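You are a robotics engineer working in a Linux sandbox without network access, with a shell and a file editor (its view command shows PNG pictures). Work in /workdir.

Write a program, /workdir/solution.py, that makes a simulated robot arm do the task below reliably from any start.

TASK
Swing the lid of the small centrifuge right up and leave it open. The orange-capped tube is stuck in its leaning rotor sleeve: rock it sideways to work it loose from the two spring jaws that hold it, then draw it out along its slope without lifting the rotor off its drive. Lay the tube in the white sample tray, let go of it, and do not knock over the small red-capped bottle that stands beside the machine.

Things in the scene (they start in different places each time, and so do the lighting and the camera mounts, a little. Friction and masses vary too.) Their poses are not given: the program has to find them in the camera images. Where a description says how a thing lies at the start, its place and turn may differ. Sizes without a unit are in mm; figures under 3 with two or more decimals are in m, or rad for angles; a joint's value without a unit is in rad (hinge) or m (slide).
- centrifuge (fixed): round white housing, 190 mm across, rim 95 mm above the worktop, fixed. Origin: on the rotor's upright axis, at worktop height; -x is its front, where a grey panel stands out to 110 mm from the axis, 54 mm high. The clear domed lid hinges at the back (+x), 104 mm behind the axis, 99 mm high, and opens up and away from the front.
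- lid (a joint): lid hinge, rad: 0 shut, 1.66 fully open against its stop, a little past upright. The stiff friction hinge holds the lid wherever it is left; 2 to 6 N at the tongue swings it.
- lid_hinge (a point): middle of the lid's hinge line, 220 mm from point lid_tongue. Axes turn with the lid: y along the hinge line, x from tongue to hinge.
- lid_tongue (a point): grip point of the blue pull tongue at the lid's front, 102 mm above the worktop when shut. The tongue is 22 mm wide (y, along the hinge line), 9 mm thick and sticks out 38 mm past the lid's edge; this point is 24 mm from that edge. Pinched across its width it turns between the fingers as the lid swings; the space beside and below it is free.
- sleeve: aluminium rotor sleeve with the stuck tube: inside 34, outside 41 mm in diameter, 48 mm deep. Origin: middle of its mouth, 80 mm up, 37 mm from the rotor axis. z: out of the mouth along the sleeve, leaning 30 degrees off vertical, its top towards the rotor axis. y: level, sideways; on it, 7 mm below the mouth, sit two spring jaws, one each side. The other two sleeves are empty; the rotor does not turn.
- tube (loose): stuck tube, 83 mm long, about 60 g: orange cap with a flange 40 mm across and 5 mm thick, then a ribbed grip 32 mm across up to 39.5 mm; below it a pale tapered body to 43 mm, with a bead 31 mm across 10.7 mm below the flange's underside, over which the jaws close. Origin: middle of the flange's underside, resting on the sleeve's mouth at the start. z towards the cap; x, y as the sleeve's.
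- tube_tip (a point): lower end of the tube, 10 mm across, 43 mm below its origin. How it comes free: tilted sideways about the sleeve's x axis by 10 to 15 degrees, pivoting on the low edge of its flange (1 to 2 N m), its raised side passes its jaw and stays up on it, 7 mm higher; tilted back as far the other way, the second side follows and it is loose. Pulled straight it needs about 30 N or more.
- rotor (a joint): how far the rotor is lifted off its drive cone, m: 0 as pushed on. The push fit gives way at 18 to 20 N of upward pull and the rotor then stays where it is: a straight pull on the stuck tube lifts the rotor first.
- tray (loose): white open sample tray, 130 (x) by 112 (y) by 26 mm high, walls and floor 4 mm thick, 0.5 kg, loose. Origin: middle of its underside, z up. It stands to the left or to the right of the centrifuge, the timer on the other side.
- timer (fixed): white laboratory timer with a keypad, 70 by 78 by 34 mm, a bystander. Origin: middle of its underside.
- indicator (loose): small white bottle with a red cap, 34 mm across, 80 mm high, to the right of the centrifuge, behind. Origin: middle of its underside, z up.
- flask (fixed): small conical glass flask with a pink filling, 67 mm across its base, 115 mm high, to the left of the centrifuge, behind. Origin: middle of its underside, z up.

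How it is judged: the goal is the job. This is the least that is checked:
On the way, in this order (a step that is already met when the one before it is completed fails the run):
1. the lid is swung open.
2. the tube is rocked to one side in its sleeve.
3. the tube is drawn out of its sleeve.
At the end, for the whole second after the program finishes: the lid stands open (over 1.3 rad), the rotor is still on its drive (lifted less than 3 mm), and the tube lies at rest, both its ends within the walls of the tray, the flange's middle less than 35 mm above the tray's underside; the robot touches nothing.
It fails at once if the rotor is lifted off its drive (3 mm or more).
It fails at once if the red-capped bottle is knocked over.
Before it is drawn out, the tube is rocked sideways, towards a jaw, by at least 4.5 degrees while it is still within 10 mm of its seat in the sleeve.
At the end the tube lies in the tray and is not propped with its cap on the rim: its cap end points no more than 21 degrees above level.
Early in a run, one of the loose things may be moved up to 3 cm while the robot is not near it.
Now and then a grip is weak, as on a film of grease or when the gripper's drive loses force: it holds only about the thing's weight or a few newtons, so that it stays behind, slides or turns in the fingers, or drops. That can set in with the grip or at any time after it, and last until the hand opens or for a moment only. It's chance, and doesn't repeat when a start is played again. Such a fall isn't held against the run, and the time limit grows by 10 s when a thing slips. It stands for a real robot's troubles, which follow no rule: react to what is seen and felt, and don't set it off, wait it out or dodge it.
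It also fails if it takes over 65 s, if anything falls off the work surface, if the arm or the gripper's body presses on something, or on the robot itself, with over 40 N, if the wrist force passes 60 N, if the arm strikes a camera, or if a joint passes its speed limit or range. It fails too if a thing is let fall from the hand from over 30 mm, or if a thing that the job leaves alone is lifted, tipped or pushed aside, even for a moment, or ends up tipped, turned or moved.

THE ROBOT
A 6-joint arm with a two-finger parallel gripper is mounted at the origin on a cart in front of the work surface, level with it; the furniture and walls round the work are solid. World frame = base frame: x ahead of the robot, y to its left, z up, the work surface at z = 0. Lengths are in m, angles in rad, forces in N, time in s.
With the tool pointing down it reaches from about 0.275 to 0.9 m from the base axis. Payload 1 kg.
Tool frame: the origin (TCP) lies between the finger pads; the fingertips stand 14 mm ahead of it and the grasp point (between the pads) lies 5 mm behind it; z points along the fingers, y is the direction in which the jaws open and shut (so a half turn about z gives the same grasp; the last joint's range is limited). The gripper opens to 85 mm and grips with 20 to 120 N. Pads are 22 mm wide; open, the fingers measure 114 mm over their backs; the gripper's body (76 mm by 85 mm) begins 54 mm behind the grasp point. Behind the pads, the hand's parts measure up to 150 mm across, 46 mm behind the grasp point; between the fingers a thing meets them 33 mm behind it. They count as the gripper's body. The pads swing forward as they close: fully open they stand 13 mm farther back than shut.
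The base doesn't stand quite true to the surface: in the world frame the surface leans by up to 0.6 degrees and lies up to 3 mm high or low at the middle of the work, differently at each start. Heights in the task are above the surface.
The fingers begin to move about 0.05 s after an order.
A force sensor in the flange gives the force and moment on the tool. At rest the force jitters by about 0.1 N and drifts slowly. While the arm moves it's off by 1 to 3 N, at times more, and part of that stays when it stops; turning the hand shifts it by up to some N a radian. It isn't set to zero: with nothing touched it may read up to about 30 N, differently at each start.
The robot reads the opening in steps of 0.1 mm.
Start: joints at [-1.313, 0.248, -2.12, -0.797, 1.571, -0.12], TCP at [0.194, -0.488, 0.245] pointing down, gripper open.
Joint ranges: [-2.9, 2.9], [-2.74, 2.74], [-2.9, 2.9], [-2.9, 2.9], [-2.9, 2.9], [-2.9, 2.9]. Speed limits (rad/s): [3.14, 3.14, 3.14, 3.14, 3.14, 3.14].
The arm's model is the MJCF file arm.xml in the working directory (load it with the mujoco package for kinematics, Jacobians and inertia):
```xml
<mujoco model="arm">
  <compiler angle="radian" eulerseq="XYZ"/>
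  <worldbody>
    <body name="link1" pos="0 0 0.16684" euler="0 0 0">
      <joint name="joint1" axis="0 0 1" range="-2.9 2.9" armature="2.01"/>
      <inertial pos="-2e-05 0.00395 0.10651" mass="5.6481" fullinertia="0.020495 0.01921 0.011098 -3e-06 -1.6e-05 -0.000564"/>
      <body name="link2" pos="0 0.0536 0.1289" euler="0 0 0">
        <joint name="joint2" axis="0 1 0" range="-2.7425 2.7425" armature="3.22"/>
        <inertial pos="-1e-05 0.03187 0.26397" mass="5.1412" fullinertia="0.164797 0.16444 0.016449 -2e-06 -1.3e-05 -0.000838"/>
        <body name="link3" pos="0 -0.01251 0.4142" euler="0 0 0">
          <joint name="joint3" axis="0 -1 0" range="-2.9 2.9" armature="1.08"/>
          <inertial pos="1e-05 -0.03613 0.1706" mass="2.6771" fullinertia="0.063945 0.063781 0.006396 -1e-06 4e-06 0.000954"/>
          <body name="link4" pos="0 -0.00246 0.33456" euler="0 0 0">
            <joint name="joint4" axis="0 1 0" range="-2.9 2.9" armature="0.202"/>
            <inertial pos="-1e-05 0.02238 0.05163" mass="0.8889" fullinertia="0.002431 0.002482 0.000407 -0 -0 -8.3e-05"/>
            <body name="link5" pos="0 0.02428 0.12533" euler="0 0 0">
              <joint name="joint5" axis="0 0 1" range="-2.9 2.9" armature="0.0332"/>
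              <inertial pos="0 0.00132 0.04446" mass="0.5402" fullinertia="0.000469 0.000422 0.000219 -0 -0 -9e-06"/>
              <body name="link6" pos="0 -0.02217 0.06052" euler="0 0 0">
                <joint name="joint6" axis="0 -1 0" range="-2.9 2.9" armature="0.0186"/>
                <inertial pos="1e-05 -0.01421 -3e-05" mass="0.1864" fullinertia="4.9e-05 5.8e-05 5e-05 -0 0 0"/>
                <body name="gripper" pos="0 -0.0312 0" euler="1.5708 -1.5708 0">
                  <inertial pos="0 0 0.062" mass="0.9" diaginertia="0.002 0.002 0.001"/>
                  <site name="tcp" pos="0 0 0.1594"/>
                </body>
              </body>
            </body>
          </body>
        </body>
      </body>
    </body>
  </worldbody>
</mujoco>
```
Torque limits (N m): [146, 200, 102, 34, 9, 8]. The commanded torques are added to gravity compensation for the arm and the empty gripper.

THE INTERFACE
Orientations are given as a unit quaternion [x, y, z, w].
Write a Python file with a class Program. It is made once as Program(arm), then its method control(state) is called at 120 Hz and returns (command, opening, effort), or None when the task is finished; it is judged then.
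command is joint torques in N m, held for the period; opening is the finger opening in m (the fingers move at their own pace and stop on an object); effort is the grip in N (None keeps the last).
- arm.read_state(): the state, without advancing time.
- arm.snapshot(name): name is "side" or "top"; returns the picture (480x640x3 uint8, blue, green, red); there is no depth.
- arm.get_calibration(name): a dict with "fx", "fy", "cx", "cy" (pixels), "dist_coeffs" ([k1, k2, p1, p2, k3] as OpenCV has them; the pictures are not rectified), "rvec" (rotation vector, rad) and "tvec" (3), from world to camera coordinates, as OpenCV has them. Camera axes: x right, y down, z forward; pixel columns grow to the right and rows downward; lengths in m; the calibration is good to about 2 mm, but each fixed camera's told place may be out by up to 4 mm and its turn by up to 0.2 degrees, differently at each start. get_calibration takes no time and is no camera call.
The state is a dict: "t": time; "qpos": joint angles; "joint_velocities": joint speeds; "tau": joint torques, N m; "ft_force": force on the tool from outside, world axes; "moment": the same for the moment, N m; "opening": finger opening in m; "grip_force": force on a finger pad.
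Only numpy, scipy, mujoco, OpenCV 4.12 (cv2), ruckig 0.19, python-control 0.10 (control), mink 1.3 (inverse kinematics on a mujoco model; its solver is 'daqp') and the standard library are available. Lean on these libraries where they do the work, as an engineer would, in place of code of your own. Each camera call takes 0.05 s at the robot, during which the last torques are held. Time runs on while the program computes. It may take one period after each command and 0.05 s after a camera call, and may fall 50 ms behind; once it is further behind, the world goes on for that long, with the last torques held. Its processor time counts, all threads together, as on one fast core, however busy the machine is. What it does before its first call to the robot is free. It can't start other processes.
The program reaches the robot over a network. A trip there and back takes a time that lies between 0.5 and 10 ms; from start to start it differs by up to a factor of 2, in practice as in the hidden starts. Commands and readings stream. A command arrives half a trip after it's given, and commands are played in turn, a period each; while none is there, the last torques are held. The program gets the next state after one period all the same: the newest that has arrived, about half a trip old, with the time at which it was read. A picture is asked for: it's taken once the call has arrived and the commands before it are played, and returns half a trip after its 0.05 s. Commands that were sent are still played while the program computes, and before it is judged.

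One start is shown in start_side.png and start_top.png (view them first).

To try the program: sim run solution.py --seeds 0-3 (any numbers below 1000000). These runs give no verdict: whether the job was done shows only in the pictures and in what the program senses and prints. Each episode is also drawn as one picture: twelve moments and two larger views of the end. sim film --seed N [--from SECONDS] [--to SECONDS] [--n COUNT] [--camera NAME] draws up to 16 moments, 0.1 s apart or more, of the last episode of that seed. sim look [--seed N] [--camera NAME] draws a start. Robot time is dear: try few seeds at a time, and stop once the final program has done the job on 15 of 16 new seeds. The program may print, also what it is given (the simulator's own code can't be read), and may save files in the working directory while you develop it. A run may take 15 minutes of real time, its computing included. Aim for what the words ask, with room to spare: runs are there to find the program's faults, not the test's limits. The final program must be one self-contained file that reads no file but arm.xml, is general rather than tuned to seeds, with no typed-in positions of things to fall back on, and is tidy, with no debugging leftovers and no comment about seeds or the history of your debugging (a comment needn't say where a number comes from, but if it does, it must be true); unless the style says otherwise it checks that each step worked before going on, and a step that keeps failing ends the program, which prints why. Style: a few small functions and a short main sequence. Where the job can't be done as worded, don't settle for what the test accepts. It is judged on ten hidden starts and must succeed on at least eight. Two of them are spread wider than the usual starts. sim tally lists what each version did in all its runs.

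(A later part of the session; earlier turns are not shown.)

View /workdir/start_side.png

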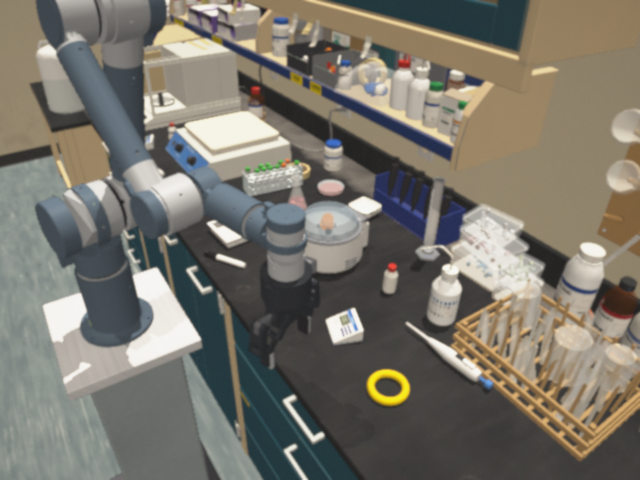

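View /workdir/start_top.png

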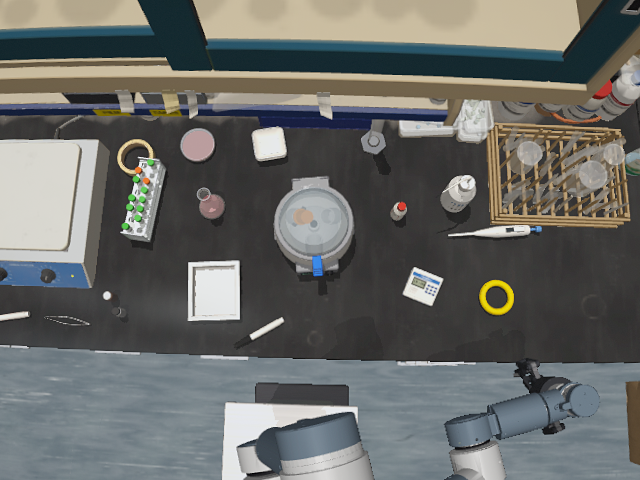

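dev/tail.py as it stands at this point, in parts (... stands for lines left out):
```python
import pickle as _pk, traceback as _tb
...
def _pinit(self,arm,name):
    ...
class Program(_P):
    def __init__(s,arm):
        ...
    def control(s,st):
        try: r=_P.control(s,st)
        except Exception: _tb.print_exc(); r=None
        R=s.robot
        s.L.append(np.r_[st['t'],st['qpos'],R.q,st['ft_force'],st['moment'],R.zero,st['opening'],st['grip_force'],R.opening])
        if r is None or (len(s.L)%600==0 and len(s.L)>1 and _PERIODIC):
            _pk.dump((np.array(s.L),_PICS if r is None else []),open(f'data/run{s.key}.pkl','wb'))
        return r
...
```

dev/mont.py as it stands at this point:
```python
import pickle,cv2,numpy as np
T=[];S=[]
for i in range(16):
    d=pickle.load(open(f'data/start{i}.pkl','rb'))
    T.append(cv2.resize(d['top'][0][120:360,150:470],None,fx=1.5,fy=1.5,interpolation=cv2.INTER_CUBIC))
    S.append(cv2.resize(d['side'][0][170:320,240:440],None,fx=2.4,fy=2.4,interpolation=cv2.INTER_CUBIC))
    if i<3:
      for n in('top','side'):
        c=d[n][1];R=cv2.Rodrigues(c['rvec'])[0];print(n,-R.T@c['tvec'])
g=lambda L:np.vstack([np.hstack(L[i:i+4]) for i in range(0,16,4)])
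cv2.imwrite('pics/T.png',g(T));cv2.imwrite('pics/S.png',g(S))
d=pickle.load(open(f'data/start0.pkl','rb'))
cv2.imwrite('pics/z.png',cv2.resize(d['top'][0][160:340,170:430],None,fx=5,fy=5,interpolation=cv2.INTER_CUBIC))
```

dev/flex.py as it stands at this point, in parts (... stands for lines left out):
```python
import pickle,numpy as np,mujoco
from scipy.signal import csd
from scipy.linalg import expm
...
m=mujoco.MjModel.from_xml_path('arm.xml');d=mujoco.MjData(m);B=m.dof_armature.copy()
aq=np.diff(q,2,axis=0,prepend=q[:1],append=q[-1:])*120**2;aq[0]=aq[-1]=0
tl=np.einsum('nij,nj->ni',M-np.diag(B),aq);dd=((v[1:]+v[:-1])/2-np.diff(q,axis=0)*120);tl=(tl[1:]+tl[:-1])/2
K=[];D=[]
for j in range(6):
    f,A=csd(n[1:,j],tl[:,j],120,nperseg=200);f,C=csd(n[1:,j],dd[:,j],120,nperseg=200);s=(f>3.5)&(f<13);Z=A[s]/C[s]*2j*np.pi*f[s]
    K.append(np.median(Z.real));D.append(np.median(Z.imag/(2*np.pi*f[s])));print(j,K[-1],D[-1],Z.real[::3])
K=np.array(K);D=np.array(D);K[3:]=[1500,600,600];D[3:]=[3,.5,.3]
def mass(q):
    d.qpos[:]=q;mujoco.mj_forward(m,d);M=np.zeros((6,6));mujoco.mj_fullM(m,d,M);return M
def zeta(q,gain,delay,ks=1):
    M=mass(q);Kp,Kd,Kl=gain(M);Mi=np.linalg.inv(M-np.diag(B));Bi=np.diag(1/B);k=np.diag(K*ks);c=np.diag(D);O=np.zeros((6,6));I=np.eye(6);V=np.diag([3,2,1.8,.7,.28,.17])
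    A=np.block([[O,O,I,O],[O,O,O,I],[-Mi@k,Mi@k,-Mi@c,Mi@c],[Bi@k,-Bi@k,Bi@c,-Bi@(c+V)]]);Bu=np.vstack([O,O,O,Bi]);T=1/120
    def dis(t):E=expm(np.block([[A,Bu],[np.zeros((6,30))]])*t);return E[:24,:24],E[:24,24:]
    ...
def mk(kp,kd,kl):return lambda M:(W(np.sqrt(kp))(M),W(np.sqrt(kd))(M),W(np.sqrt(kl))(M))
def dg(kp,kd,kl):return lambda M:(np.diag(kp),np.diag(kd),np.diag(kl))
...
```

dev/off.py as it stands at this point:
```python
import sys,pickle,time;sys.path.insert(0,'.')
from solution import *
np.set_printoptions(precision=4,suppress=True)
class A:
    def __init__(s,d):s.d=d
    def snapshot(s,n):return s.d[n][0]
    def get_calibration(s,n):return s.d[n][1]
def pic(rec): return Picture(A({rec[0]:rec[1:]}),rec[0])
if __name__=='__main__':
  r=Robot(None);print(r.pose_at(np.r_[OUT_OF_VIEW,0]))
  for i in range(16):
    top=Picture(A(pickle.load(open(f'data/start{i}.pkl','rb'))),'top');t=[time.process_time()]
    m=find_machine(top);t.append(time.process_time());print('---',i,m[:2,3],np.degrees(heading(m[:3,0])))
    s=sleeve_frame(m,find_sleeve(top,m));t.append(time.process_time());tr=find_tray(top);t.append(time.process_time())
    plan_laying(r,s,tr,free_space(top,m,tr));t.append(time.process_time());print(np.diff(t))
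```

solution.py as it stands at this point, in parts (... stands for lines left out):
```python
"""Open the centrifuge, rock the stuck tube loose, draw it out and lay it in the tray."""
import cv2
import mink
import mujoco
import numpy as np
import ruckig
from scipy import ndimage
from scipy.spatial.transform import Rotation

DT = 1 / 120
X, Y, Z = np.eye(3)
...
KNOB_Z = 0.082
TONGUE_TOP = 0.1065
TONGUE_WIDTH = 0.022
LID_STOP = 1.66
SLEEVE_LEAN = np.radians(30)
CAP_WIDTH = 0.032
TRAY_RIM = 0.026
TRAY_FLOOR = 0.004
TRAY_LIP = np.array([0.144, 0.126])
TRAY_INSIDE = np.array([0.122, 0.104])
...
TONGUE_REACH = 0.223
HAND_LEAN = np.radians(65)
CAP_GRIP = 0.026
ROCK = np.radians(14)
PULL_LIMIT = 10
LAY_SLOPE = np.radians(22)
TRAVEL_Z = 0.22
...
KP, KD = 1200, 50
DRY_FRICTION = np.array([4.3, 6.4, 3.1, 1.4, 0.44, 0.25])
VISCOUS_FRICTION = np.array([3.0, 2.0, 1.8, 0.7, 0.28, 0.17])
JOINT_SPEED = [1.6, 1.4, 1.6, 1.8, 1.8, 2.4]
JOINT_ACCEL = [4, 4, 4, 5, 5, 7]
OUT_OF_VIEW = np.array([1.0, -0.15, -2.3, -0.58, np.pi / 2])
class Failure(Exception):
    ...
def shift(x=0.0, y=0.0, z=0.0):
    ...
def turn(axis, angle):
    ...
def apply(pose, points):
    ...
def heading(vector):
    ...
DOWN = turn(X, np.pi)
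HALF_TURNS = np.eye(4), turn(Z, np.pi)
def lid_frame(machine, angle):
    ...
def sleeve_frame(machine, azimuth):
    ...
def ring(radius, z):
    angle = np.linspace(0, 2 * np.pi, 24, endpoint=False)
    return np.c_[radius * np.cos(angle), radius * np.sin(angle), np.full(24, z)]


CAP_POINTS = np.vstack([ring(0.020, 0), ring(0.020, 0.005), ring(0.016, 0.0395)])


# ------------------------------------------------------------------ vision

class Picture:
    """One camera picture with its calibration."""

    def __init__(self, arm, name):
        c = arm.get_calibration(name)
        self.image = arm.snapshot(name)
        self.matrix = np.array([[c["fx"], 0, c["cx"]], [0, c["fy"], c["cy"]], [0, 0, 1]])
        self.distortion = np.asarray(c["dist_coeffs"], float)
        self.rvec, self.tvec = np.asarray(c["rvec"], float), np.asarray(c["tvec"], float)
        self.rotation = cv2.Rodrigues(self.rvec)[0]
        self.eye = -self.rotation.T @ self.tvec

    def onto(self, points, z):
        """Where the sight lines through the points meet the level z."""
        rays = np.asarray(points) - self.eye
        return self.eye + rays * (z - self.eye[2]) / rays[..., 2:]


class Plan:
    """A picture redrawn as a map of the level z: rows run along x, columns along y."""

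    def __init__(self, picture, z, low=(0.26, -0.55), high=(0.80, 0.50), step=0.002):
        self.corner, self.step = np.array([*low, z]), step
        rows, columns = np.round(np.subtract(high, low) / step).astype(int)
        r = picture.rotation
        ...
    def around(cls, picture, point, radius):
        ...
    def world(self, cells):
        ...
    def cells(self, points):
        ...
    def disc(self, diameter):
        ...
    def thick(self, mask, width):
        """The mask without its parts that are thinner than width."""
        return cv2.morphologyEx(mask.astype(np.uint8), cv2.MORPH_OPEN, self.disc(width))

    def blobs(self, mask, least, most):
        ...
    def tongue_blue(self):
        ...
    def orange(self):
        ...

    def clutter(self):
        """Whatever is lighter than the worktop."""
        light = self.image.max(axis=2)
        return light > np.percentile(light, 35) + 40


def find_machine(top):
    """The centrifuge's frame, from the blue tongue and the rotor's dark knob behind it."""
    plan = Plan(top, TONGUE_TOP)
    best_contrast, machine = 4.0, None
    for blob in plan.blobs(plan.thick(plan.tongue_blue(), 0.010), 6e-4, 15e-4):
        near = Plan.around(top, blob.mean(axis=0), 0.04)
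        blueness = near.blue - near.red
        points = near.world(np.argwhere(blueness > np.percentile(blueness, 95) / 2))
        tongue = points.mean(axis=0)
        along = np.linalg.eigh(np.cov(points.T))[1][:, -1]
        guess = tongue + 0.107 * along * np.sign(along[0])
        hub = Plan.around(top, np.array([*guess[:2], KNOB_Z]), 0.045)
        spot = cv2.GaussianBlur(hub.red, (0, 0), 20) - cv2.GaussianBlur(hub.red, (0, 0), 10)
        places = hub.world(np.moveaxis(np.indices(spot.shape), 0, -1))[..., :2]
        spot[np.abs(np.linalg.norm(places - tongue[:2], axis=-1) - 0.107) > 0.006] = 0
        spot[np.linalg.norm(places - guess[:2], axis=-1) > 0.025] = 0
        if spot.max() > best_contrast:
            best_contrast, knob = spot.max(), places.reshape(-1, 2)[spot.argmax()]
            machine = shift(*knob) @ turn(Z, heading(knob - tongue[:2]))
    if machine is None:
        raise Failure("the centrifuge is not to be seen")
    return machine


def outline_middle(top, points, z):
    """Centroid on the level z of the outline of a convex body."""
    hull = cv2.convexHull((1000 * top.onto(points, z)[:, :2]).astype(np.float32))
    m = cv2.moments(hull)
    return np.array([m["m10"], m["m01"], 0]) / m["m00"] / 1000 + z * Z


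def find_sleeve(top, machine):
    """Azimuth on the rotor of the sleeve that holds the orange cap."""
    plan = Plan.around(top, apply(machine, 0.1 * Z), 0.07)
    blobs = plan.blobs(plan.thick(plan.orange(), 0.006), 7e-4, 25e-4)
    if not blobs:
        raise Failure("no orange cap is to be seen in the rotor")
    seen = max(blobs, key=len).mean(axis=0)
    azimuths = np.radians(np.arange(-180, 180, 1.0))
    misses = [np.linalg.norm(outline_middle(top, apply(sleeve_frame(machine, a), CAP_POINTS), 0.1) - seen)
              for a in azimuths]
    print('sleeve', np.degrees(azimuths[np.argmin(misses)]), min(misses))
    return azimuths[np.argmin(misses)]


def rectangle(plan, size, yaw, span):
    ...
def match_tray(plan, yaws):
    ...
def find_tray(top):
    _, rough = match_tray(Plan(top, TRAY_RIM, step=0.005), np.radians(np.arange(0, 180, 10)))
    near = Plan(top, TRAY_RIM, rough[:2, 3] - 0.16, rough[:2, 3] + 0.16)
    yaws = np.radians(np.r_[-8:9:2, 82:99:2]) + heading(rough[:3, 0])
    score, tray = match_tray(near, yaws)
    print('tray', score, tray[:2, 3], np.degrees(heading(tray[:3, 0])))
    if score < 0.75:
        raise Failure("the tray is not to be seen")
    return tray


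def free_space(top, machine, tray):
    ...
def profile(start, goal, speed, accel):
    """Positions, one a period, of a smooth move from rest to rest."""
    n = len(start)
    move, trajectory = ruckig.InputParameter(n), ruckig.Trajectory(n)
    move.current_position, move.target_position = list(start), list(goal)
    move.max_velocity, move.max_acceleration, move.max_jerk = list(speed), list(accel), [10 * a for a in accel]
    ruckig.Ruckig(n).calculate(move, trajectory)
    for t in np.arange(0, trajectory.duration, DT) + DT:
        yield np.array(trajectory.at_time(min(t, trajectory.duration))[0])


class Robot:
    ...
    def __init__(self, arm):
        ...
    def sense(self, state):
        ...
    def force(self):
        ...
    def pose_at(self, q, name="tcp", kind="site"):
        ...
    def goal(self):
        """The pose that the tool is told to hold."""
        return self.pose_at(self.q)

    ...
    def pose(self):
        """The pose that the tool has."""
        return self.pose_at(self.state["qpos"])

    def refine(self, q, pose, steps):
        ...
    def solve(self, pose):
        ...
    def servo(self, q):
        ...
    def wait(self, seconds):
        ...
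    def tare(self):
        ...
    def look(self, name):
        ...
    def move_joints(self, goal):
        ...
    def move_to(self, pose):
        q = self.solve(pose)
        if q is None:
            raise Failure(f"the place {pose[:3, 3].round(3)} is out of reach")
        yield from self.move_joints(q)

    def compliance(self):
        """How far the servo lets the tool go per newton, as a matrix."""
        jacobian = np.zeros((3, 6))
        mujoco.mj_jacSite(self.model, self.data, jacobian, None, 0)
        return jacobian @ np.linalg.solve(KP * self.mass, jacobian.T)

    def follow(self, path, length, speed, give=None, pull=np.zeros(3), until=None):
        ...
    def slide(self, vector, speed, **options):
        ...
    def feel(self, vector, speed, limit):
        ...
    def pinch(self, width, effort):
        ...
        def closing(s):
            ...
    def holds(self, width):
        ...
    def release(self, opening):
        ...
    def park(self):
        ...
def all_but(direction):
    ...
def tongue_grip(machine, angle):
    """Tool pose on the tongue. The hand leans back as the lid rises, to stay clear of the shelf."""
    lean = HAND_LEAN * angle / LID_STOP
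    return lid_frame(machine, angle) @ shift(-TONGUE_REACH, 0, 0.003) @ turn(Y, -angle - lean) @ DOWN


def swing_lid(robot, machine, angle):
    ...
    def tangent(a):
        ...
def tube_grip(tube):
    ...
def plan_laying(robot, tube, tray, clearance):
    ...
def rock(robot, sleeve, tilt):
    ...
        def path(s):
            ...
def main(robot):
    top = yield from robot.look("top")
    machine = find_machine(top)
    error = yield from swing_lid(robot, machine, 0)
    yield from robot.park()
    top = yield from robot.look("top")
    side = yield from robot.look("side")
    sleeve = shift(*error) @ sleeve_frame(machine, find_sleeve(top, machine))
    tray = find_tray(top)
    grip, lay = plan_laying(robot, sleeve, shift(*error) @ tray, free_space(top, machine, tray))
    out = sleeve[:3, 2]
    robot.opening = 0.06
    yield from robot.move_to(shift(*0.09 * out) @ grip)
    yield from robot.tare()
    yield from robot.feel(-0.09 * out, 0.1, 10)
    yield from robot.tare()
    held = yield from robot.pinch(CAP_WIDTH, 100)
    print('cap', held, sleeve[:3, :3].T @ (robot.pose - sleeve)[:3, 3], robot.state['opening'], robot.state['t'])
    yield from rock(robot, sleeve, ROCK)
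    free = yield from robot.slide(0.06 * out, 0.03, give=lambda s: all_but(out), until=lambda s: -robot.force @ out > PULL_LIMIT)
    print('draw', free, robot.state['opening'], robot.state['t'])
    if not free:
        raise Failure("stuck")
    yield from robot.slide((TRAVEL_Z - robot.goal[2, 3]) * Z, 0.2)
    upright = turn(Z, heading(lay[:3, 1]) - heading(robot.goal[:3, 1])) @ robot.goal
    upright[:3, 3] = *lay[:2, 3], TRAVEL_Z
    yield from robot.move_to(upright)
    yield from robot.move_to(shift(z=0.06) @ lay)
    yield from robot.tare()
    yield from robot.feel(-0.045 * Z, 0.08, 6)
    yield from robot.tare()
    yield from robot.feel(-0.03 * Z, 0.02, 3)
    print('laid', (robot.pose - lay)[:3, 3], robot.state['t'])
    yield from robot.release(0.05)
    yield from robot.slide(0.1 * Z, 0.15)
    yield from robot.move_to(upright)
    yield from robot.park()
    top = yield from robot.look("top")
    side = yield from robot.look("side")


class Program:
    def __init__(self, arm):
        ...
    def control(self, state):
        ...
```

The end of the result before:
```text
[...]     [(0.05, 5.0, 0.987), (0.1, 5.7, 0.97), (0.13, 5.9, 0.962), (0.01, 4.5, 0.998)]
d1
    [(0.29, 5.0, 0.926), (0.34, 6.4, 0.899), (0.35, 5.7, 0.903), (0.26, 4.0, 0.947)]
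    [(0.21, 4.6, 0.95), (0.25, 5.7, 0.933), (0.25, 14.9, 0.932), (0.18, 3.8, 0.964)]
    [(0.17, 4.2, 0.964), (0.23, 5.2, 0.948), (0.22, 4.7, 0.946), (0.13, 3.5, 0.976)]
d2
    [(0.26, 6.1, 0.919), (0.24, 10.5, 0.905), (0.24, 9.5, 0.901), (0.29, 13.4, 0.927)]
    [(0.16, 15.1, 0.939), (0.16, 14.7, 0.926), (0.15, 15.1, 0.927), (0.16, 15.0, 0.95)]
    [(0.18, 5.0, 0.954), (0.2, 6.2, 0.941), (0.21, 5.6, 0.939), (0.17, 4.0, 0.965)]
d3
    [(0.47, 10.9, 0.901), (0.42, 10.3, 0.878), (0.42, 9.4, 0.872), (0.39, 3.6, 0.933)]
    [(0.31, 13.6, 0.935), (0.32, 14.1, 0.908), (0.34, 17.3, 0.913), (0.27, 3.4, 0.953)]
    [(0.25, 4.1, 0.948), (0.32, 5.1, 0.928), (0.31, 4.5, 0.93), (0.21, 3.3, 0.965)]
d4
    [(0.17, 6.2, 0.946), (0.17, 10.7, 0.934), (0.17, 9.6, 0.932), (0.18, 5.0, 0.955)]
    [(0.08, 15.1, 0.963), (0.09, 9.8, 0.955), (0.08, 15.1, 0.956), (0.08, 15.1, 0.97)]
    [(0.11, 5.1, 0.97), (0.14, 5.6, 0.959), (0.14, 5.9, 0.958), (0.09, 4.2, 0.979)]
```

```bash
cd /workdir; sed -i 's/K\[3:\]=\[1500,600,600\];D\[3:\]=\[3,.5,.3\]/K[3:]=[600,185,90];D[3:]=[3,.7,.3]/; s/  d4=dg.*/  d4=dg([1100,1300,750,260,65,25],[90,115,55,13,2.6,.9],0*o),/' dev/flex.py; python dev/flex.py | tail -8
cp solution.py dev/v1_solution.py
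cat > solution.py <<'E'
"""Open the centrifuge, rock the stuck tube loose, draw it out and lay it in the tray.

Poses are 4x4 matrices in the world frame; units are m, rad, N and s.
"""
import cv2
import mink
import mujoco
import numpy as np
import ruckig
from scipy import ndimage, optimize

DT = 1 / 120
X, Y, Z = np.eye(3)

# The things.
KNOB_Z = 0.082                          # top of the dark knob on the rotor's axis
TONGUE_TOP = 0.1065
TONGUE_TO_AXIS = 0.107                  # from the middle of the blue patch
TONGUE_WIDTH = 0.022
LID_STOP = 1.66
CAP_WIDTH = 0.032
CAP_MIDDLE = 0.020
TRAY_RIM = 0.026
TRAY_FLOOR = 0.004
TRAY_LIP = np.array([0.144, 0.126])     # outline seen from above
TRAY_INSIDE = np.array([0.122, 0.104])

# How they are handled.
LID_TRIES, TUBE_TRIES = 3, 4
LID_OPEN = 1.55
TONGUE_GRIP = 0.223                     # from the hinge
HAND_LEAN = np.radians(65)              # when the lid is at its stop
CAP_GRIP = 0.026                        # above the flange's underside
ROCK_TILTS = np.radians([14, 17])
PULL_LIMIT = 8                          # the rotor comes off at 18 N
DRAW_LENGTH = 0.065
LAY_SLOPE = np.radians(22)
TRAVEL_Z = 0.22

# The arm. Its joints are springy, and much stiffer gains make it ring.
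STIFFNESS = np.array([1100, 1300, 750, 260, 65, 25])
DAMPING = np.array([90, 115, 55, 13, 2.6, 0.9])
DRY_FRICTION = np.array([4.3, 6.4, 3.1, 1.4, 0.44, 0.25])
VISCOUS_FRICTION = np.array([3.0, 2.0, 1.8, 0.7, 0.28, 0.17])
YIELD_RATE = 10                         # bandwidth of the force loop, 1/s
JOINT_SPEED = [1.6, 1.4, 1.6, 1.8, 1.8, 2.4]
JOINT_ACCEL = [4, 4, 4, 5, 5, 7]
TUCKED = [-0.15, -2.3, -0.58, np.pi / 2]  # joints 2 to 5: hand high, near the base, pointing down
ASIDE = 1.0                             # joint 1: out of both cameras' way


class Failure(Exception):
    """The job cannot be finished."""


class Setback(Exception):
    """A try went wrong and may be repeated."""


# ---------------------------------------------------------------- geometry

def shift(x=0.0, y=0.0, z=0.0):
    pose = np.eye(4)
    pose[:3, 3] = x, y, z
    return pose


def turn(axis, angle):
    pose = np.eye(4)
    pose[:3, :3] = cv2.Rodrigues(axis * float(angle))[0]
    return pose


def apply(pose, points):
    return np.asarray(points) @ pose[:3, :3].T + pose[:3, 3]


def within(frame, points):
    return apply(np.linalg.inv(frame), points)


def heading(vector):
    return np.arctan2(vector[1], vector[0])


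def unit(vector):
    return vector / np.linalg.norm(vector)


def all_but(direction):
    return np.eye(3) - np.outer(direction, direction)


def ring(radius, z):
    angle = np.linspace(0, 2 * np.pi, 24, endpoint=False)
    return np.c_[radius * np.cos(angle), radius * np.sin(angle), np.full(24, z)]


DOWN = turn(X, np.pi)
HALF_TURNS = np.eye(4), turn(Z, np.pi)
CAP_POINTS = np.vstack([ring(0.020, 0), ring(0.020, 0.005), ring(0.016, 0.0395)])
TUBE_POINTS = np.vstack([CAP_POINTS, ring(0.005, -0.043)])
TUBE_ENDS = np.outer([0.0395, -0.043], Z)


def lid_frame(machine, angle):
    return machine @ shift(0.104, 0, 0.099) @ turn(Y, angle)


def sleeve_frame(machine, azimuth):
    return machine @ turn(Z, azimuth) @ shift(0.037, 0, 0.080) @ turn(Y, -np.radians(30))


def tube_frame(x, y, z, azimuth, slope):
    """The tube with its cap's middle at x, y, z, its tip towards azimuth and its cap end raised by slope."""
    return shift(x, y, z) @ turn(Z, azimuth) @ turn(Y, slope - np.pi / 2) @ shift(z=-CAP_MIDDLE)


# ------------------------------------------------------------------ vision

class Camera:
    """A fixed camera and its latest picture."""

    def __init__(self, arm, name):
        c = arm.get_calibration(name)
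        self.name, self.image = name, None
        self.matrix = np.array([[c["fx"], 0, c["cx"]], [0, c["fy"], c["cy"]], [0, 0, 1]])
        self.distortion = np.asarray(c["dist_coeffs"], float)
        self.rotation = cv2.Rodrigues(np.asarray(c["rvec"], float))[0]
        self.eye = -self.rotation.T @ np.asarray(c["tvec"], float)

    def pixels(self, points):
        seen = (points - self.eye) @ self.rotation.T
        return cv2.projectPoints(seen, np.zeros(3), np.zeros(3), self.matrix, self.distortion)[0][:, 0]

    def onto(self, points, z):
        """Where the sight lines through the points meet the level z."""
        rays = np.asarray(points) - self.eye
        return self.eye + rays * (z - self.eye[2]) / rays[..., 2:]


class Plan:
    """A picture redrawn as a map of the level z: rows run along x, columns along y."""

    def __init__(self, camera, z, low=(0.25, -0.60), high=(0.82, 0.55), step=0.002):
        self.corner, self.step = np.array([*low, z]), step
        rows, columns = np.round(np.subtract(high, low) / step).astype(int)
        to_camera = camera.rotation @ np.c_[Y * step, X * step, self.corner - camera.eye]
        maps = cv2.initUndistortRectifyMap(camera.matrix, camera.distortion, np.linalg.inv(to_camera),
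                                           np.eye(3), (columns, rows), cv2.CV_32FC1)
        self.blue, self.green, self.red = cv2.split(cv2.remap(camera.image, *maps, cv2.INTER_LINEAR).astype("f"))

    @classmethod
    def around(cls, camera, point, radius, step=0.0005):
        return cls(camera, point[2], point[:2] - radius, point[:2] + radius, step)

    def world(self, cells):
        return self.corner + np.asarray(cells) @ np.eye(2, 3) * self.step

    def cells(self, points):
        return (np.asarray(points) - self.corner)[..., :2] / self.step

    def places(self):
        return self.world(np.moveaxis(np.indices(self.red.shape), 0, -1))

    def thick(self, mask, width):
        """The mask without its parts that are thinner than width."""
        disc = cv2.getStructuringElement(cv2.MORPH_ELLIPSE, (int(width / self.step) | 1,) * 2)
        return cv2.morphologyEx(mask.astype(np.uint8), cv2.MORPH_OPEN, disc) > 0

    def blobs(self, mask, least, most):
        """The world points of each patch of the mask with an area between least and most, largest first."""
        count, labels, stats, _ = cv2.connectedComponentsWithStats(mask.astype(np.uint8))
        return sorted((self.world(np.argwhere(labels == k)) for k in range(1, count)
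                       if least < stats[k, cv2.CC_STAT_AREA] * self.step ** 2 < most), key=len, reverse=True)

    def clutter(self):
        """Whatever is lighter than the worktop."""
        light = np.maximum.reduce([self.blue, self.green, self.red])
        return light > np.percentile(light, 35) + 40


def tongue_blue(blue, green, red):
    return (blue > 1.6 * red + 15) & (blue > 1.3 * green) & (green > red + 20)


def find_knob(top, tongue):
    """Contrast and place of the darkest spot where the rotor's knob would be, given the tongue's points."""
    middle, along = tongue.mean(axis=0), np.linalg.eigh(np.cov(tongue.T))[1][:, -1]
    guess = (middle + TONGUE_TO_AXIS * along * np.sign(along[0]))[:2]
    plan = Plan.around(top, np.array([*guess, KNOB_Z]), 0.045)
    spot = cv2.GaussianBlur(plan.red, (0, 0), 20) - cv2.GaussianBlur(plan.red, (0, 0), 10)
    places = plan.places()[..., :2]
    spot[np.abs(np.linalg.norm(places - middle[:2], axis=-1) - TONGUE_TO_AXIS) > 0.006] = 0
    spot[np.linalg.norm(places - guess, axis=-1) > 0.025] = 0
    return spot.max(), places.reshape(-1, 2)[spot.argmax()]


def find_machine(top):
    """The shut centrifuge's frame, from the blue tongue and the rotor's dark knob behind it."""
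    plan = Plan(top, TONGUE_TOP)
    best, machine = 4.0, None
    for blob in plan.blobs(plan.thick(tongue_blue(plan.blue, plan.green, plan.red), 0.010), 5e-4, 15e-4):
        near = Plan.around(top, blob.mean(axis=0), 0.04)
        blueness = near.blue - near.red
        tongue = near.world(np.argwhere(blueness > np.percentile(blueness, 95) / 2))
        contrast, knob = find_knob(top, tongue)
        if contrast > best:
            best, machine = contrast, shift(*knob) @ turn(Z, heading(knob - tongue.mean(axis=0)[:2]))
    if machine is None:
        raise Failure("the centrifuge is not to be seen")
    return machine


def find_lid_angle(cameras, machine):
    """The place on the tongue's arc that looks bluest to the two cameras."""
    angles = np.arange(0, LID_STOP + 0.01, 0.02)
    arc = np.array([apply(lid_frame(machine, a), [-0.212, 0, 0.003]) for a in angles])
    score = 0
    for camera in cameras:
        blue = cv2.GaussianBlur(tongue_blue(*cv2.split(camera.image.astype("f"))).astype("f"), (0, 0), 4)
        score = score + ndimage.map_coordinates(blue, camera.pixels(arc).T[::-1], order=1)
    if score.max() < 0.15:
        raise Failure("the lid's tongue is not to be seen")
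    return angles[score.argmax()]


def orange_patches(camera, plan):
    """The orange patches of a map that are about the cap's size, finely drawn."""
    orange = (plan.red > 2 * plan.blue + 20) & (np.abs(plan.green / (plan.red + 1) - 0.53) < 0.18)
    for blob in plan.blobs(plan.thick(orange, 0.010), 5e-4, 60e-4):
        near = Plan.around(camera, blob.mean(axis=0), 0.055, 0.0007)
        warmth = near.red - near.blue
        level = np.median(ndimage.map_coordinates(warmth, near.cells(blob).T, order=0))
        yield from near.blobs(warmth > 0.5 * level, 5e-4, 70e-4)[:1]


def sight_gap(top, top_patch, side, side_patch):
    """How far the sight lines to two patches pass each other, and the place where they do."""
    rays = np.c_[top_patch.mean(axis=0) - top.eye, side.eye - side_patch.mean(axis=0)]
    lengths = np.linalg.lstsq(rays, side.eye - top.eye, rcond=None)[0]
    return np.linalg.norm(top.eye + rays @ lengths - side.eye), top.eye + rays[:, 0] * lengths[0]


def find_cap(cameras):
    """A rough place of the cap, and its patch in each camera that sees it (the top one first)."""
    top, side = cameras
    patch = next(orange_patches(top, Plan(top, 0.06)), None)
    if patch is None:
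        raise Failure("the orange cap is not to be seen")
    for other in orange_patches(side, Plan.around(side, patch.mean(axis=0), 0.16, 0.002)):
        gap, place = sight_gap(top, patch, side, other)
        if gap < 0.02 and -0.005 < place[2] < 0.15:
            return place, [(top, patch), (side, other)]
    return top.onto(patch.mean(axis=0), CAP_MIDDLE), [(top, patch)]


def outline_miss(camera, patch, tube):
    """Vector from a patch's centroid to that of the outline which the cap of this tube would have."""
    outline = camera.onto(apply(tube, CAP_POINTS), patch[0, 2]) - patch.mean(axis=0)
    m = cv2.moments(cv2.convexHull(1000 * outline[:, :2].astype("f")))
    return np.array([m["m10"], m["m01"], 0]) / m["m00"] / 1000


def find_sleeve(cameras, machine):
    """The frame of the sleeve that holds the cap. Also brings the side camera into line with it."""
    (top, patch), *others = find_cap(cameras)[1]
    sleeve = min((sleeve_frame(machine, a) for a in np.radians(np.arange(360))),
                 key=lambda frame: np.linalg.norm(outline_miss(top, patch, frame)))
    if np.linalg.norm(outline_miss(top, patch, sleeve)) > 0.008:
        raise Failure("the cap does not sit in a sleeve of the rotor")
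    for side, other in others:
        side.eye = side.eye + outline_miss(side, other, sleeve)
    return sleeve


def find_tube(cameras):
    """The tube's frame, from a fit of the cap's outline in both pictures."""
    place, views = find_cap(cameras)
    directions = ring(1, 0).T
    extents = [(patch @ directions).max(axis=0) for _, patch in views]

    def misses(guess):
        points = apply(tube_frame(*guess), CAP_POINTS)
        outlines = [(camera.onto(points, patch[0, 2]) @ directions).max(axis=0) for camera, patch in views]
        return np.r_[np.subtract(outlines, extents).ravel(), 0.1 * (guess[2] - place[2]), 0.001 * guess[4]]
    fits = [optimize.least_squares(misses, [*place, azimuth, 0.3], x_scale=[0.02, 0.02, 0.02, 1, 1],
                                   loss="soft_l1", f_scale=0.001, max_nfev=15)
            for azimuth in np.radians(np.arange(0, 360, 60))]
    x, y, z, azimuth, slope = min(fits, key=lambda fit: fit.cost).x
    if np.cos(slope) < 0:
        azimuth, slope = azimuth + np.pi, np.pi - slope
    return tube_frame(x, y, z, azimuth, slope)


def rectangle(size, yaw, step):
    """A picture of a filled, turned rectangle, in the middle of a square that holds the tray."""
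    span = int(0.23 / step) | 1
    corners = apply(turn(Z, yaw), np.array([[1, 1, 0], [1, -1, 0], [-1, -1, 0], [-1, 1, 0]]) * [*size, 0] / 2)
    cells = np.round(16 * (corners[:, 1::-1] / step + span // 2)).astype(np.int32)
    return cv2.fillConvexPoly(np.zeros((span, span), "f"), cells, 1, shift=4)


def match_tray(plan, yaws):
    """Score and frame of the best fit of a light rectangle with a dark margin round it."""
    mask, best = plan.clutter().astype("f"), (-np.inf, None)
    for yaw in yaws:
        inner = rectangle(TRAY_LIP, yaw, plan.step)
        margin = rectangle(TRAY_LIP + 0.024, yaw, plan.step) - inner
        score = cv2.filter2D(mask, -1, inner / inner.sum() - 0.7 * margin / margin.sum())
        if score.max() > best[0]:
            place = plan.world(np.unravel_index(score.argmax(), score.shape))
            best = score.max(), shift(*place[:2]) @ turn(Z, yaw)
    return best


def find_tray(top):
    _, rough = match_tray(Plan(top, TRAY_RIM, step=0.005), np.radians(np.arange(0, 180, 10)))
    near = Plan.around(top, apply(rough, TRAY_RIM * Z), 0.16, 0.002)
    score, tray = match_tray(near, heading(rough[:3, 0]) + np.radians(np.r_[-6:7:2, 84:97:2]))
    if score < 0.7:
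        raise Failure("the tray is not to be seen")
    return tray


def find_red_caps(top):
    plan = Plan(top, 0.08)
    red = (plan.red > 2.5 * plan.green) & (plan.red > 2 * plan.blue + 30)
    return [blob.mean(axis=0) for blob in plan.blobs(red, 1e-4, 8e-4)]


def free_space(top, machine, tray):
    """A function that gives points' level distance from anything bulky, other than the tray."""
    plan = Plan(top, 0, low=(0.28, -0.65), high=(0.85, 0.65), step=0.003)
    off_tray = (np.abs(within(tray, top.onto(plan.places(), TRAY_RIM))[..., :2]) > TRAY_LIP / 2 + 0.006).any(axis=-1)
    under_lid = (np.abs(within(machine, plan.places())[..., :2] - [0.13, 0]) < [0.04, 0.11]).all(axis=-1)
    distance = ndimage.distance_transform_edt(~(plan.thick(plan.clutter() & off_tray, 0.02) | under_lid))
    return lambda points: plan.step * ndimage.map_coordinates(distance, plan.cells(points).T, order=1, mode="nearest")


# ------------------------------------------------------------------ motion

def profile(start, goal, speed, accel):
    """Positions, one a period, of a smooth move from rest to rest."""
    n = len(start)
    move, trajectory = ruckig.InputParameter(n), ruckig.Trajectory(n)
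    move.current_position, move.target_position = list(start), list(goal)
    move.max_velocity, move.max_acceleration, move.max_jerk = list(speed), list(accel), [6 * a for a in accel]
    ruckig.Ruckig(n).calculate(move, trajectory)
    for t in np.arange(0, trajectory.duration, DT) + DT:
        yield np.array(trajectory.at_time(min(t, trajectory.duration))[0])


class Robot:
    """The arm's servo, senses and moves. Methods that take time are generators of commands."""

    def __init__(self, arm):
        self.arm = arm
        self.model = mujoco.MjModel.from_xml_path("arm.xml")
        self.data = mujoco.MjData(self.model)
        self.kinematics = mink.Configuration(self.model)
        self.task = mink.FrameTask("tcp", "site", position_cost=1, orientation_cost=1)
        self.cameras = Camera(arm, "top"), Camera(arm, "side")
        self.state = self.q = self.reading = None
        self.v, self.mass, self.zero = np.zeros(6), np.eye(6), np.zeros(3)
        self.opening, self.effort = 0.085, 20

    def sense(self, state):
        if self.state is None:
            self.q, self.reading = np.array(state["qpos"]), np.array(state["ft_force"])
        self.state = state
        self.reading = self.reading + 0.3 * (state["ft_force"] - self.reading)

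    @property
    def force(self):
        return self.reading - self.zero

    @property
    def goal(self):
        """The pose that the tool is told to hold."""
        return self.pose_at(self.q)

    @property
    def pose(self):
        """The pose that the tool has."""
        return self.pose_at(self.state["qpos"])

    def pose_at(self, q, name="tcp", kind="site"):
        self.kinematics.update(q)
        return self.kinematics.get_transform_frame_to_world(name, kind).as_matrix()

    def refine(self, q, pose, steps):
        self.kinematics.update(q)
        self.task.set_target(mink.SE3.from_matrix(pose))
        for _ in range(steps):
            change = mink.solve_ik(self.kinematics, [self.task], 1.0, "daqp", damping=1e-6, limits=[])
            self.kinematics.integrate_inplace(change / max(1, 2 * np.abs(change).max()), 1.0)
        return self.kinematics.q

    def solve(self, pose, margin=0.1):
        """Elbow-up joint angles for a pose, or None if it is out of reach or within margin of a joint's end."""
        q = np.r_[heading(pose[:3, 3]), TUCKED, 0]
        q[5] = heading(self.pose_at(q)[:3, :3].T @ pose[:3, 0])
        q = self.refine(q, pose, 10)
        q[5] = (q[5] + np.pi) % (2 * np.pi) - np.pi
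        reached = np.abs(self.pose_at(q) - pose).max() < 1e-3
        return q if reached and (np.abs(q) < self.model.jnt_range[:, 1] - margin).all() else None

    def joints_for(self, pose):
        q = self.solve(pose)
        if q is None:
            raise Failure(f"the place {pose[:3, 3].round(3)} is out of reach")
        return q

    def compliance(self):
        """How far the servo lets the tool go per newton, as a matrix."""
        jacobian = np.zeros((3, 6))
        mujoco.mj_jacSite(self.model, self.data, jacobian, None, 0)
        return jacobian / STIFFNESS @ jacobian.T

    def servo(self, q):
        """One period of joint control towards q, with inertia and friction fed forward."""
        v = (q - self.q) / DT
        self.data.qpos = self.state["qpos"]
        mujoco.mj_forward(self.model, self.data)
        mujoco.mj_fullM(self.model, self.data, self.mass)
        torque = (self.mass @ np.clip((v - self.v) / DT, -8, 8)
                  + DRY_FRICTION * np.tanh(v / 0.02) + VISCOUS_FRICTION * v
                  + STIFFNESS * (self.q - self.state["qpos"]) + DAMPING * (self.v - self.state["joint_velocities"]))
        self.q, self.v = q, v
        yield torque, self.opening, self.effort

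    def wait(self, seconds):
        for _ in range(round(seconds / DT)):
            yield from self.servo(self.q)

    def tare(self):
        yield from self.wait(0.2)
        self.zero = self.reading

    def look(self):
        """Take both pictures while the arm rests on its gravity compensation."""
        yield from self.wait(0.15)
        yield np.zeros(6), self.opening, self.effort
        for camera in self.cameras:
            camera.image = self.arm.snapshot(camera.name)

    def move_joints(self, goal):
        for q in profile(self.q, goal, JOINT_SPEED, JOINT_ACCEL):
            yield from self.servo(q)

    def reach(self, pose):
        """Swing round tucked in, clear of the lid, then stretch out to the pose."""
        q = self.joints_for(pose)
        yield from self.move_joints(np.r_[q[0], TUCKED, q[5]])
        yield from self.move_joints(q)

    def stand_back_and_look(self):
        yield from self.move_joints(np.r_[self.q[0], TUCKED, self.q[5]])
        yield from self.move_joints(np.r_[ASIDE, TUCKED, self.q[5]])
        yield from self.look()

    def follow(self, path, length, speed, give=None, pull=0, until=None):
        """Lead the tool along path(s), s from 0 to length. Returns the s at which until(s) held, or length.

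        give(s) projects on the directions in which the tool yields, exerting only the force pull."""
        offset = np.zeros(3)
        for s, in profile([0], [length], [speed], [8 * speed]):
            if until and until(s):
                return s
            if give:
                free = give(s)
                offset += YIELD_RATE * DT * free @ self.compliance() @ free @ (self.force + pull)
            yield from self.servo(self.refine(self.q, shift(*offset) @ path(s), 1))
        return length

    def slide(self, vector, speed, limit=np.inf, give=None):
        """Move in a straight line. Returns whether a force over limit against the move stopped it."""
        start, length, along = self.goal, np.linalg.norm(vector), unit(vector)
        come = yield from self.follow(lambda s: shift(*along * s) @ start, length, speed, give,
                                      until=lambda s: -self.force @ along > limit)
        return come < length

    def relax(self, seconds):
        """Yield to the force on the tool."""
        start = self.goal
        yield from self.follow(lambda s: start, seconds, 1, give=lambda s: np.eye(3))

    def pinch(self, width, effort):
        """Close slowly on a thing of this width, letting it centre the hand, then grip it."""
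        start, wide = self.goal, self.opening

        def closing(s):
            self.opening = wide - s
            return start
        self.effort = 20
        yield from self.follow(closing, wide - width + 0.008, 0.04,
                               give=lambda s: np.outer(start[:3, 1], start[:3, 1]))
        self.opening, self.effort = 0, effort
        yield from self.relax(0.1)

    def holds(self, width):
        return abs(self.state["opening"] - width) < 0.006 and self.state["grip_force"] > self.effort / 3

    def release(self, opening):
        self.opening = opening
        yield from self.wait(0.15 + abs(opening - self.state["opening"]) / 0.13)


# ----------------------------------------------------------------- the lid

def tongue_grip(machine, angle):
    """Tool pose on the tongue. The hand leans back as the lid rises, to stay clear of the shelf."""
    lean = HAND_LEAN * angle / LID_STOP
    return lid_frame(machine, angle) @ shift(-TONGUE_GRIP, 0, 0.003) @ turn(Y, -angle - lean) @ DOWN


def take_tongue(robot, machine, angle):
    """Pinch the tongue. Returns how far to the side of its seen place it was felt."""
    grip = tongue_grip(machine, angle)
    robot.opening = 0.055
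    yield from robot.reach(grip @ shift(z=-0.06))
    yield from robot.tare()
    if (yield from robot.slide(0.06 * grip[:3, 2], 0.1, limit=12)):
        yield from robot.slide(-0.003 * grip[:3, 2], 0.05)
    yield from robot.tare()
    yield from robot.pinch(TONGUE_WIDTH, 25)
    side = machine[:3, 1]
    return side * (side @ (robot.pose - grip)[:3, 3]) * robot.holds(TONGUE_WIDTH)


def swing(robot, machine, start, end, speed, limit):
    """Lead the tongue round the hinge until it resists or slips. Returns the angle reached."""
    offset = shift(*(robot.goal - tongue_grip(machine, start))[:3, 3])

    def tangent(s):
        return lid_frame(machine, start + s)[:3, 2]
    return start + (yield from robot.follow(
        lambda s: offset @ tongue_grip(machine, start + s), max(end - start, 0.01), speed,
        give=lambda s: all_but(tangent(s)),
        until=lambda s: -robot.force @ tangent(s) > limit or not robot.holds(TONGUE_WIDTH)))


def open_lid(robot, machine):
    """Swing the lid to its stop. Returns the machine's frame, corrected by touch like the top camera."""
    top, angle = robot.cameras[0], 0
    for _ in range(LID_TRIES):
        error = yield from take_tongue(robot, machine, angle)
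        machine, top.eye = shift(*error) @ machine, top.eye + error
        angle = yield from swing(robot, machine, angle, LID_STOP - 0.1, 0.6, limit=20)
        angle = yield from swing(robot, machine, angle, LID_STOP + 0.08, 0.15, limit=12)
        felt_open = angle > LID_OPEN and robot.holds(TONGUE_WIDTH)
        yield from robot.release(0.05)
        yield from robot.slide(-0.06 * robot.goal[:3, 2], 0.2)
        yield from robot.stand_back_and_look()
        if not felt_open:
            angle = find_lid_angle(robot.cameras, machine)
        if angle > LID_OPEN:
            return machine
        print(f"The lid stayed at {angle:.2f} rad.")
    raise Failure("the lid would not open")


# ---------------------------------------------------------------- the tube

def rise_in(sleeve, tube):
    """How far the tube stands above its seat, or None if it is not in the sleeve."""
    x, y, z = within(sleeve, apply(tube, CAP_MIDDLE * Z)) - CAP_MIDDLE * Z
    return max(z, 0) if np.hypot(x, y) < 0.010 and -0.008 < z < 0.025 else None


def lies_in(tray, tube):
    ends = within(tray, apply(tube, TUBE_ENDS))
    cap_height = apply(tube, CAP_MIDDLE * Z)[2]
    return (np.abs(ends[:, :2]) < TRAY_INSIDE / 2 + 0.004).all() and cap_height < 0.033


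def tube_grip(tube):
    """Upright tool pose on the cap, the jaws across the tube and the fingertips off the worktop."""
    x, y, z = apply(tube, CAP_GRIP * Z)
    return shift(x, y, max(z, 0.021)) @ turn(Z, heading(tube[:3, 1]) - np.pi / 2) @ DOWN


def lay_options(tube, tray, machine, clearance):
    """Tool poses that lay the gripped tube in the tray, roomiest first, rather leaning away from the machine."""
    in_hand = np.linalg.inv(tube) @ tube_grip(tube)
    lying = turn(Y, min(LAY_SLOPE, np.arcsin(tube[2, 2])) - np.pi / 2)
    lying[2, 3] = TRAY_FLOOR - apply(lying, TUBE_POINTS)[:, 2].min()
    hand_balls = np.array([[0, 0.05, -0.05], [0, -0.05, -0.05], [0, 0, -0.10], [0, 0, -0.16]])
    radii = np.array([0.02, 0.02, 0.05, 0.045])
    away = unit((tray - machine)[:3, 3])

    def merit(laid):
        hand = tray @ laid @ in_hand
        to_walls = (TRAY_INSIDE / 2 - np.abs(apply(laid, TUBE_POINTS)[:, :2])).min()
        to_things = (clearance(apply(hand, hand_balls)) - radii).min()
        return min(to_walls, to_things, 0.016) - 0.003 * hand[:3, 2] @ away
    ways = sorted((turn(Z, yaw) @ lying for yaw in np.radians(np.arange(0, 360, 10))), key=merit, reverse=True)
    return [tray @ laid @ in_hand for laid in ways]


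def plan_move(robot, tube, tray, machine):
    """Tool poses for gripping the tube and for laying it down, with the wrist clear of the bench and the shelf."""
    grip, clearance = tube_grip(tube), free_space(robot.cameras[0], machine, tray)
    flips = [flip for flip in HALF_TURNS if robot.solve(grip @ flip, margin=0.3) is not None]
    for lay in lay_options(tube, tray, machine, clearance):
        for flip in flips:
            q = robot.solve(lay @ flip, margin=0.2)
            if q is None or lay[0, 2] < -0.45:
                continue
            wrist = robot.pose_at(q, "link4", "body")[None, :3, 3]
            if wrist[0, 2] > (0.14 if clearance(wrist)[0] > 0.08 else 0.19):
                return grip @ flip, lay @ flip
    raise Failure("the arm cannot bring the tube to the tray")


def take_cap(robot, grip, out):
    """Come in against the direction out and grip the cap."""
    robot.opening = 0.055
    yield from robot.reach(shift(*0.08 * out) @ grip)
    yield from robot.tare()
    if (yield from robot.slide(-0.08 * out, 0.08, limit=8)):
        yield from robot.slide(0.004 * out, 0.05)
    yield from robot.tare()
    yield from robot.pinch(CAP_WIDTH, 100)
    if not robot.holds(CAP_WIDTH):
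        raise Setback("the grip on the cap is not firm")


def rock(robot, sleeve, tilt):
    """Tilt the tube towards one jaw, towards the other and back, yielding all the while but for a light pull."""
    axis, _, out = sleeve[:3, :3].T
    for change in tilt, -2 * tilt, tilt:
        start = robot.goal
        pivot = start[:3, 3] - CAP_GRIP * out
        come = yield from robot.follow(
            lambda s: shift(*pivot) @ turn(axis, np.sign(change) * s) @ shift(*-pivot) @ start, abs(change), 0.2,
            give=lambda s: np.eye(3), pull=2 * out,
            until=lambda s: -robot.force[2] > 1.5 * PULL_LIMIT or not robot.holds(CAP_WIDTH))
        if come < abs(change):
            raise Setback("rocking pulled too hard" if robot.holds(CAP_WIDTH) else "the grip gave way in rocking")


def free_tube(robot, sleeve):
    """Rock the tube and draw it out along its slope, never pulling hard enough to lift the rotor."""
    out = sleeve[:3, 2]
    for tilt in ROCK_TILTS:
        yield from rock(robot, sleeve, tilt)
        if not (yield from robot.slide(0.012 * out, 0.015, PULL_LIMIT, give=lambda s: all_but(out))):
            rest = DRAW_LENGTH + CAP_GRIP - within(sleeve, robot.goal[:3, 3])[2]
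            if not (yield from robot.slide(max(rest, 0.005) * out, 0.05, PULL_LIMIT, give=lambda s: all_but(out))):
                return
        yield from robot.relax(0.2)
    raise Setback("the tube is still stuck")


def check_carried(robot):
    if robot.state["opening"] < 0.008:
        raise Setback("the tube slipped out of the hand")


def carry(robot, lay):
    """Lift the tube over everything and bring it above the pose lay."""
    check_carried(robot)
    yield from robot.slide((TRAVEL_Z - robot.goal[2, 3]) * Z, 0.25)
    upright = turn(Z, heading(lay[:3, 1]) - heading(robot.goal[:3, 1])) @ robot.goal
    upright[:3, 3] = *lay[:2, 3], TRAVEL_Z
    for pose in upright, shift(z=0.065) @ lay:
        check_carried(robot)
        yield from robot.move_joints(robot.joints_for(pose))


def lay_down(robot, lay):
    """Lower the tube until it touches. If it has turned in the hand, ease the grip and press it flat."""
    check_carried(robot)
    for height, speed, limit in (0.012, 0.07, 6), (-0.010, 0.02, 3):
        yield from robot.tare()
        if (yield from robot.slide((lay[2, 3] + height - robot.goal[2, 3]) * Z, speed, limit)):
            break
    if robot.pose[2, 3] > lay[2, 3] + 0.010:
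        robot.effort = 20
        yield from robot.slide((lay[2, 3] - robot.goal[2, 3]) * Z, 0.03, limit=15)


def put_back(robot, grip, out):
    """Lower whatever is in the hand towards where it was taken, so that it will not drop."""
    height = (robot.goal - grip)[:3, 3] @ out
    if robot.state["opening"] > 0.008 and height > 0.005:
        yield from robot.slide(-height * out, 0.04, limit=5, give=lambda s: all_but(out))


def move_tube(robot, tube, tray, machine, sleeve):
    """One try at bringing the tube from wherever it is to the tray. Ends with the hand open and raised."""
    rise = rise_in(sleeve, tube)
    tube, out = (tube, Z) if rise is None else (sleeve @ shift(z=rise), sleeve[:3, 2])
    if tube[2, 2] < -0.7:
        raise Failure("the tube stands on its cap, where the hand cannot grip it")
    grip, lay = plan_move(robot, tube, tray, machine)
    if rise is None and any((np.abs(within(grip, cap)[:2]) < [0.06, 0.09]).all()
                            for cap in find_red_caps(robot.cameras[0])):
        raise Failure("the tube lies too near the red-capped bottle")
    try:
        yield from take_cap(robot, grip, out)
        if rise is not None:
            yield from free_tube(robot, sleeve)
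        yield from carry(robot, lay)
        yield from lay_down(robot, lay)
    except Setback as setback:
        print(f"At {robot.state['t']:.1f} s {setback}.")
        yield from put_back(robot, grip, out)
    yield from robot.release(0.05)
    yield from robot.slide(0.08 * Z, 0.2)


def main(robot):
    top = robot.cameras[0]
    yield from robot.look()
    machine = yield from open_lid(robot, find_machine(top))
    tube = sleeve = find_sleeve(robot.cameras, machine)
    tray = find_tray(top)
    for _ in range(TUBE_TRIES):
        yield from move_tube(robot, tube, tray, machine, sleeve)
        yield from robot.stand_back_and_look()
        tube, tray = find_tube(robot.cameras), find_tray(top)
        if lies_in(tray, tube):
            print("Done: the tube lies in the tray.")
            return
    raise Failure("the tube could not be brought to lie in the tray")


class Program:
    def __init__(self, arm):
        self.robot = Robot(arm)
        self.steps = main(self.robot)

    def control(self, state):
        self.robot.sense(state)
        try:
            return next(self.steps, None)
        except Failure as failure:
            print(f"Stopped at {state['t']:.1f} s: {failure}.")
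            return None
E
cat > dev/tail.py <<'E'

# ---- development logging
import pickle as _pk, traceback as _tb
_PICS=[]; _R=[None]
_look=Robot.look
def _l(self):
    yield from _look(self)
    for c in self.cameras: _PICS.append((c.name,c.image,self.arm.get_calibration(c.name)))
Robot.look=_l
def _T(): return '%5.1f'%_R[0].state['t']
def _wrap(name,fmt):
    f=globals()[name]
    def g(*a,**k):
        r=f(*a,**k); print(_T(),name,fmt(r,*a)); return r
    globals()[name]=g
def _gwrap(name,fmt):
    f=globals()[name]
    def g(*a,**k):
        r=yield from f(*a,**k); print(_T(),name,fmt(r,*a)); return r
    globals()[name]=g
_xy=lambda r,*a:(r[:2,3],round(float(np.degrees(heading(r[:3,0])))))
_wrap('find_machine',_xy);_wrap('find_tray',_xy)
_wrap('find_sleeve',lambda r,c,m:(_xy(r),'lid',find_lid_angle(c,m)))
_wrap('find_tube',lambda r,*a:(apply(r,CAP_MIDDLE*Z),r[:3,2]))
_wrap('plan_move',lambda r,R,*a:(round(float(np.degrees(heading(-r[1][:3,2])))),R.solve(r[1]).round(2)))
_gwrap('take_tongue',lambda r,*a:r)
_gwrap('take_cap',lambda r,R,g,o:within(g,R.pose[:3,3]))
_gwrap('rock',lambda r,R,s,t:within(s,R.pose[:3,3]))
_gwrap('lay_down',lambda r,R,l:((R.pose-l)[:3,3],R.state['opening'],round(R.state['grip_force'])))
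_gwrap('open_lid',lambda r,*a:'')
_P=Program
class Program(_P):
    def __init__(s,arm):
        np.set_printoptions(precision=4,suppress=True,legacy='1.25')
        _P.__init__(s,arm); _R[0]=s.robot; s.L=[]; s.key=int(abs(arm.get_calibration('top')['tvec'][0])*1e7); print('KEY',s.key)
    def control(s,st):
        try: r=_P.control(s,st)
        except Exception: _tb.print_exc(); r=None
        R=s.robot
        s.L.append(np.r_[st['t'],st['qpos'],R.q,st['ft_force'],st['moment'],R.zero,st['opening'],st['grip_force'],R.opening])
        if r is None:
            L=np.array(s.L); print('max pull while gripping hard %.1f'%-(L[:,15]-L[:,21])[L[:,23]>50].min(initial=0))
            _pk.dump((L,_PICS),open(f'data/run{s.key}.pkl','wb'))
        return r
E
cat > dev/off.py <<'E'
import sys,pickle,time,glob;sys.path.insert(0,'.')
import solution
from solution import *
np.set_printoptions(precision=4,suppress=True,legacy='1.25')
class A:
    def __init__(s,d):s.d=d
    def get_calibration(s,n):return s.d[n][1]
def robot(d):
    r=Robot(A(d))
    for c in r.cameras:c.image=d[c.name][0]
    return r
_d=pickle.load(open('data/start0.pkl','rb'));R0=robot(_d)
def setpics(r,P):
    for c,p in zip(r.cameras,P):c.image=p[1]
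if __name__=='__main__':
  for f in sorted(glob.glob('data/run*.pkl')):
    L,P=pickle.load(open(f,'rb'))
    if len(P)%2: P=[P[0],P[2]]+P[1:]
    r=robot({p[0]:p[1:] for p in P[:2]});top=r.cameras[0];m=find_machine(top);setpics(r,P[2:4])
    print(f,'lid',find_lid_angle(r.cameras,m));e=r.cameras[1].eye
    try:s=find_sleeve(r.cameras,m)
    except Failure as x: print(x);continue
    t=find_tube(r.cameras);print('   side fix',r.cameras[1].eye-e,'seated',within(s,apply(t,CAP_MIDDLE*Z)),s[:3,:3].T@t[:3,2],find_red_caps(top))
    for k in range(4,len(P),2):
      setpics(r,P[k:k+2]);t0=time.process_time();t=find_tube(r.cameras);t1=time.process_time();tr=find_tray(top)
      print('   ',len(find_cap(r.cameras)[1]),within(tr,apply(t,CAP_MIDDLE*Z)),'az %.0f slope %.0f'%(np.degrees(heading(t[:3,2])),np.degrees(np.arcsin(t[2,2]))),lies_in(tr,t),rise_in(s,t),round(t1-t0,2))
E
sed -i 's/r=Robot(None)/r=R0/' dev/plot.py; python dev/off.py
```

```text
d3
    [(0.42, 10.2, 0.898), (0.42, 10.3, 0.877), (0.41, 9.2, 0.885), (0.39, 3.6, 0.933)]
    [(0.25, 11.8, 0.936), (0.27, 12.2, 0.911), (0.32, 4.8, 0.922), (0.24, 12.0, 0.953)]
    [(0.25, 4.0, 0.95), (0.3, 4.3, 0.935), (0.26, 4.5, 0.94), (0.2, 3.3, 0.965)]
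d4
    [(0.43, 10.3, 0.876), (0.42, 10.3, 0.866), (0.41, 9.3, 0.876), (0.44, 3.6, 0.925)]
    [(0.28, 11.4, 0.929), (0.31, 11.8, 0.91), (0.34, 4.8, 0.919), (0.28, 11.6, 0.947)]
    [(0.28, 4.1, 0.946), (0.31, 4.3, 0.932), (0.28, 4.5, 0.935), (0.24, 3.3, 0.96)]
data/run328290.pkl lid 1.6600000000000001
   side fix [-0.005  -0.0014  0.    ] seated [-0.0011 -0.0012  0.0143] [-0.7134 -0.5593  0.4223] [array([ 0.6368, -0.2236,  0.08  ])]
    2 [0.0275 0.0203 0.0302] az -99 slope 37 True None 0.24
data/run450349.pkl lid 1.6600000000000001
   side fix [-0.0041 -0.0087  0.    ] seated [-0.0011 -0.      0.0196] [0.0288 0.0504 0.9983] [array([ 0.6545, -0.2723,  0.08  ])]
Traceback (most recent call last):
  File "/workdir/dev/off.py", line 25, in <module>
    setpics(r,P[k:k+2]);t0=time.process_time();t=find_tube(r.cameras);t1=time.process_time();tr=find_tray(top)
                                                 ~~~~~~~~~^^^^^^^^^^^
  File "/workdir/solution.py", line 279, in find_tube
    place, views = find_cap(cameras)
                   ~~~~~~~~^^^^^^^^^
  File "/workdir/solution.py", line 250, in find_cap
    raise Failure("the orange cap is not to be seen")
solution.Failure: the orange cap is not to be seen
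```

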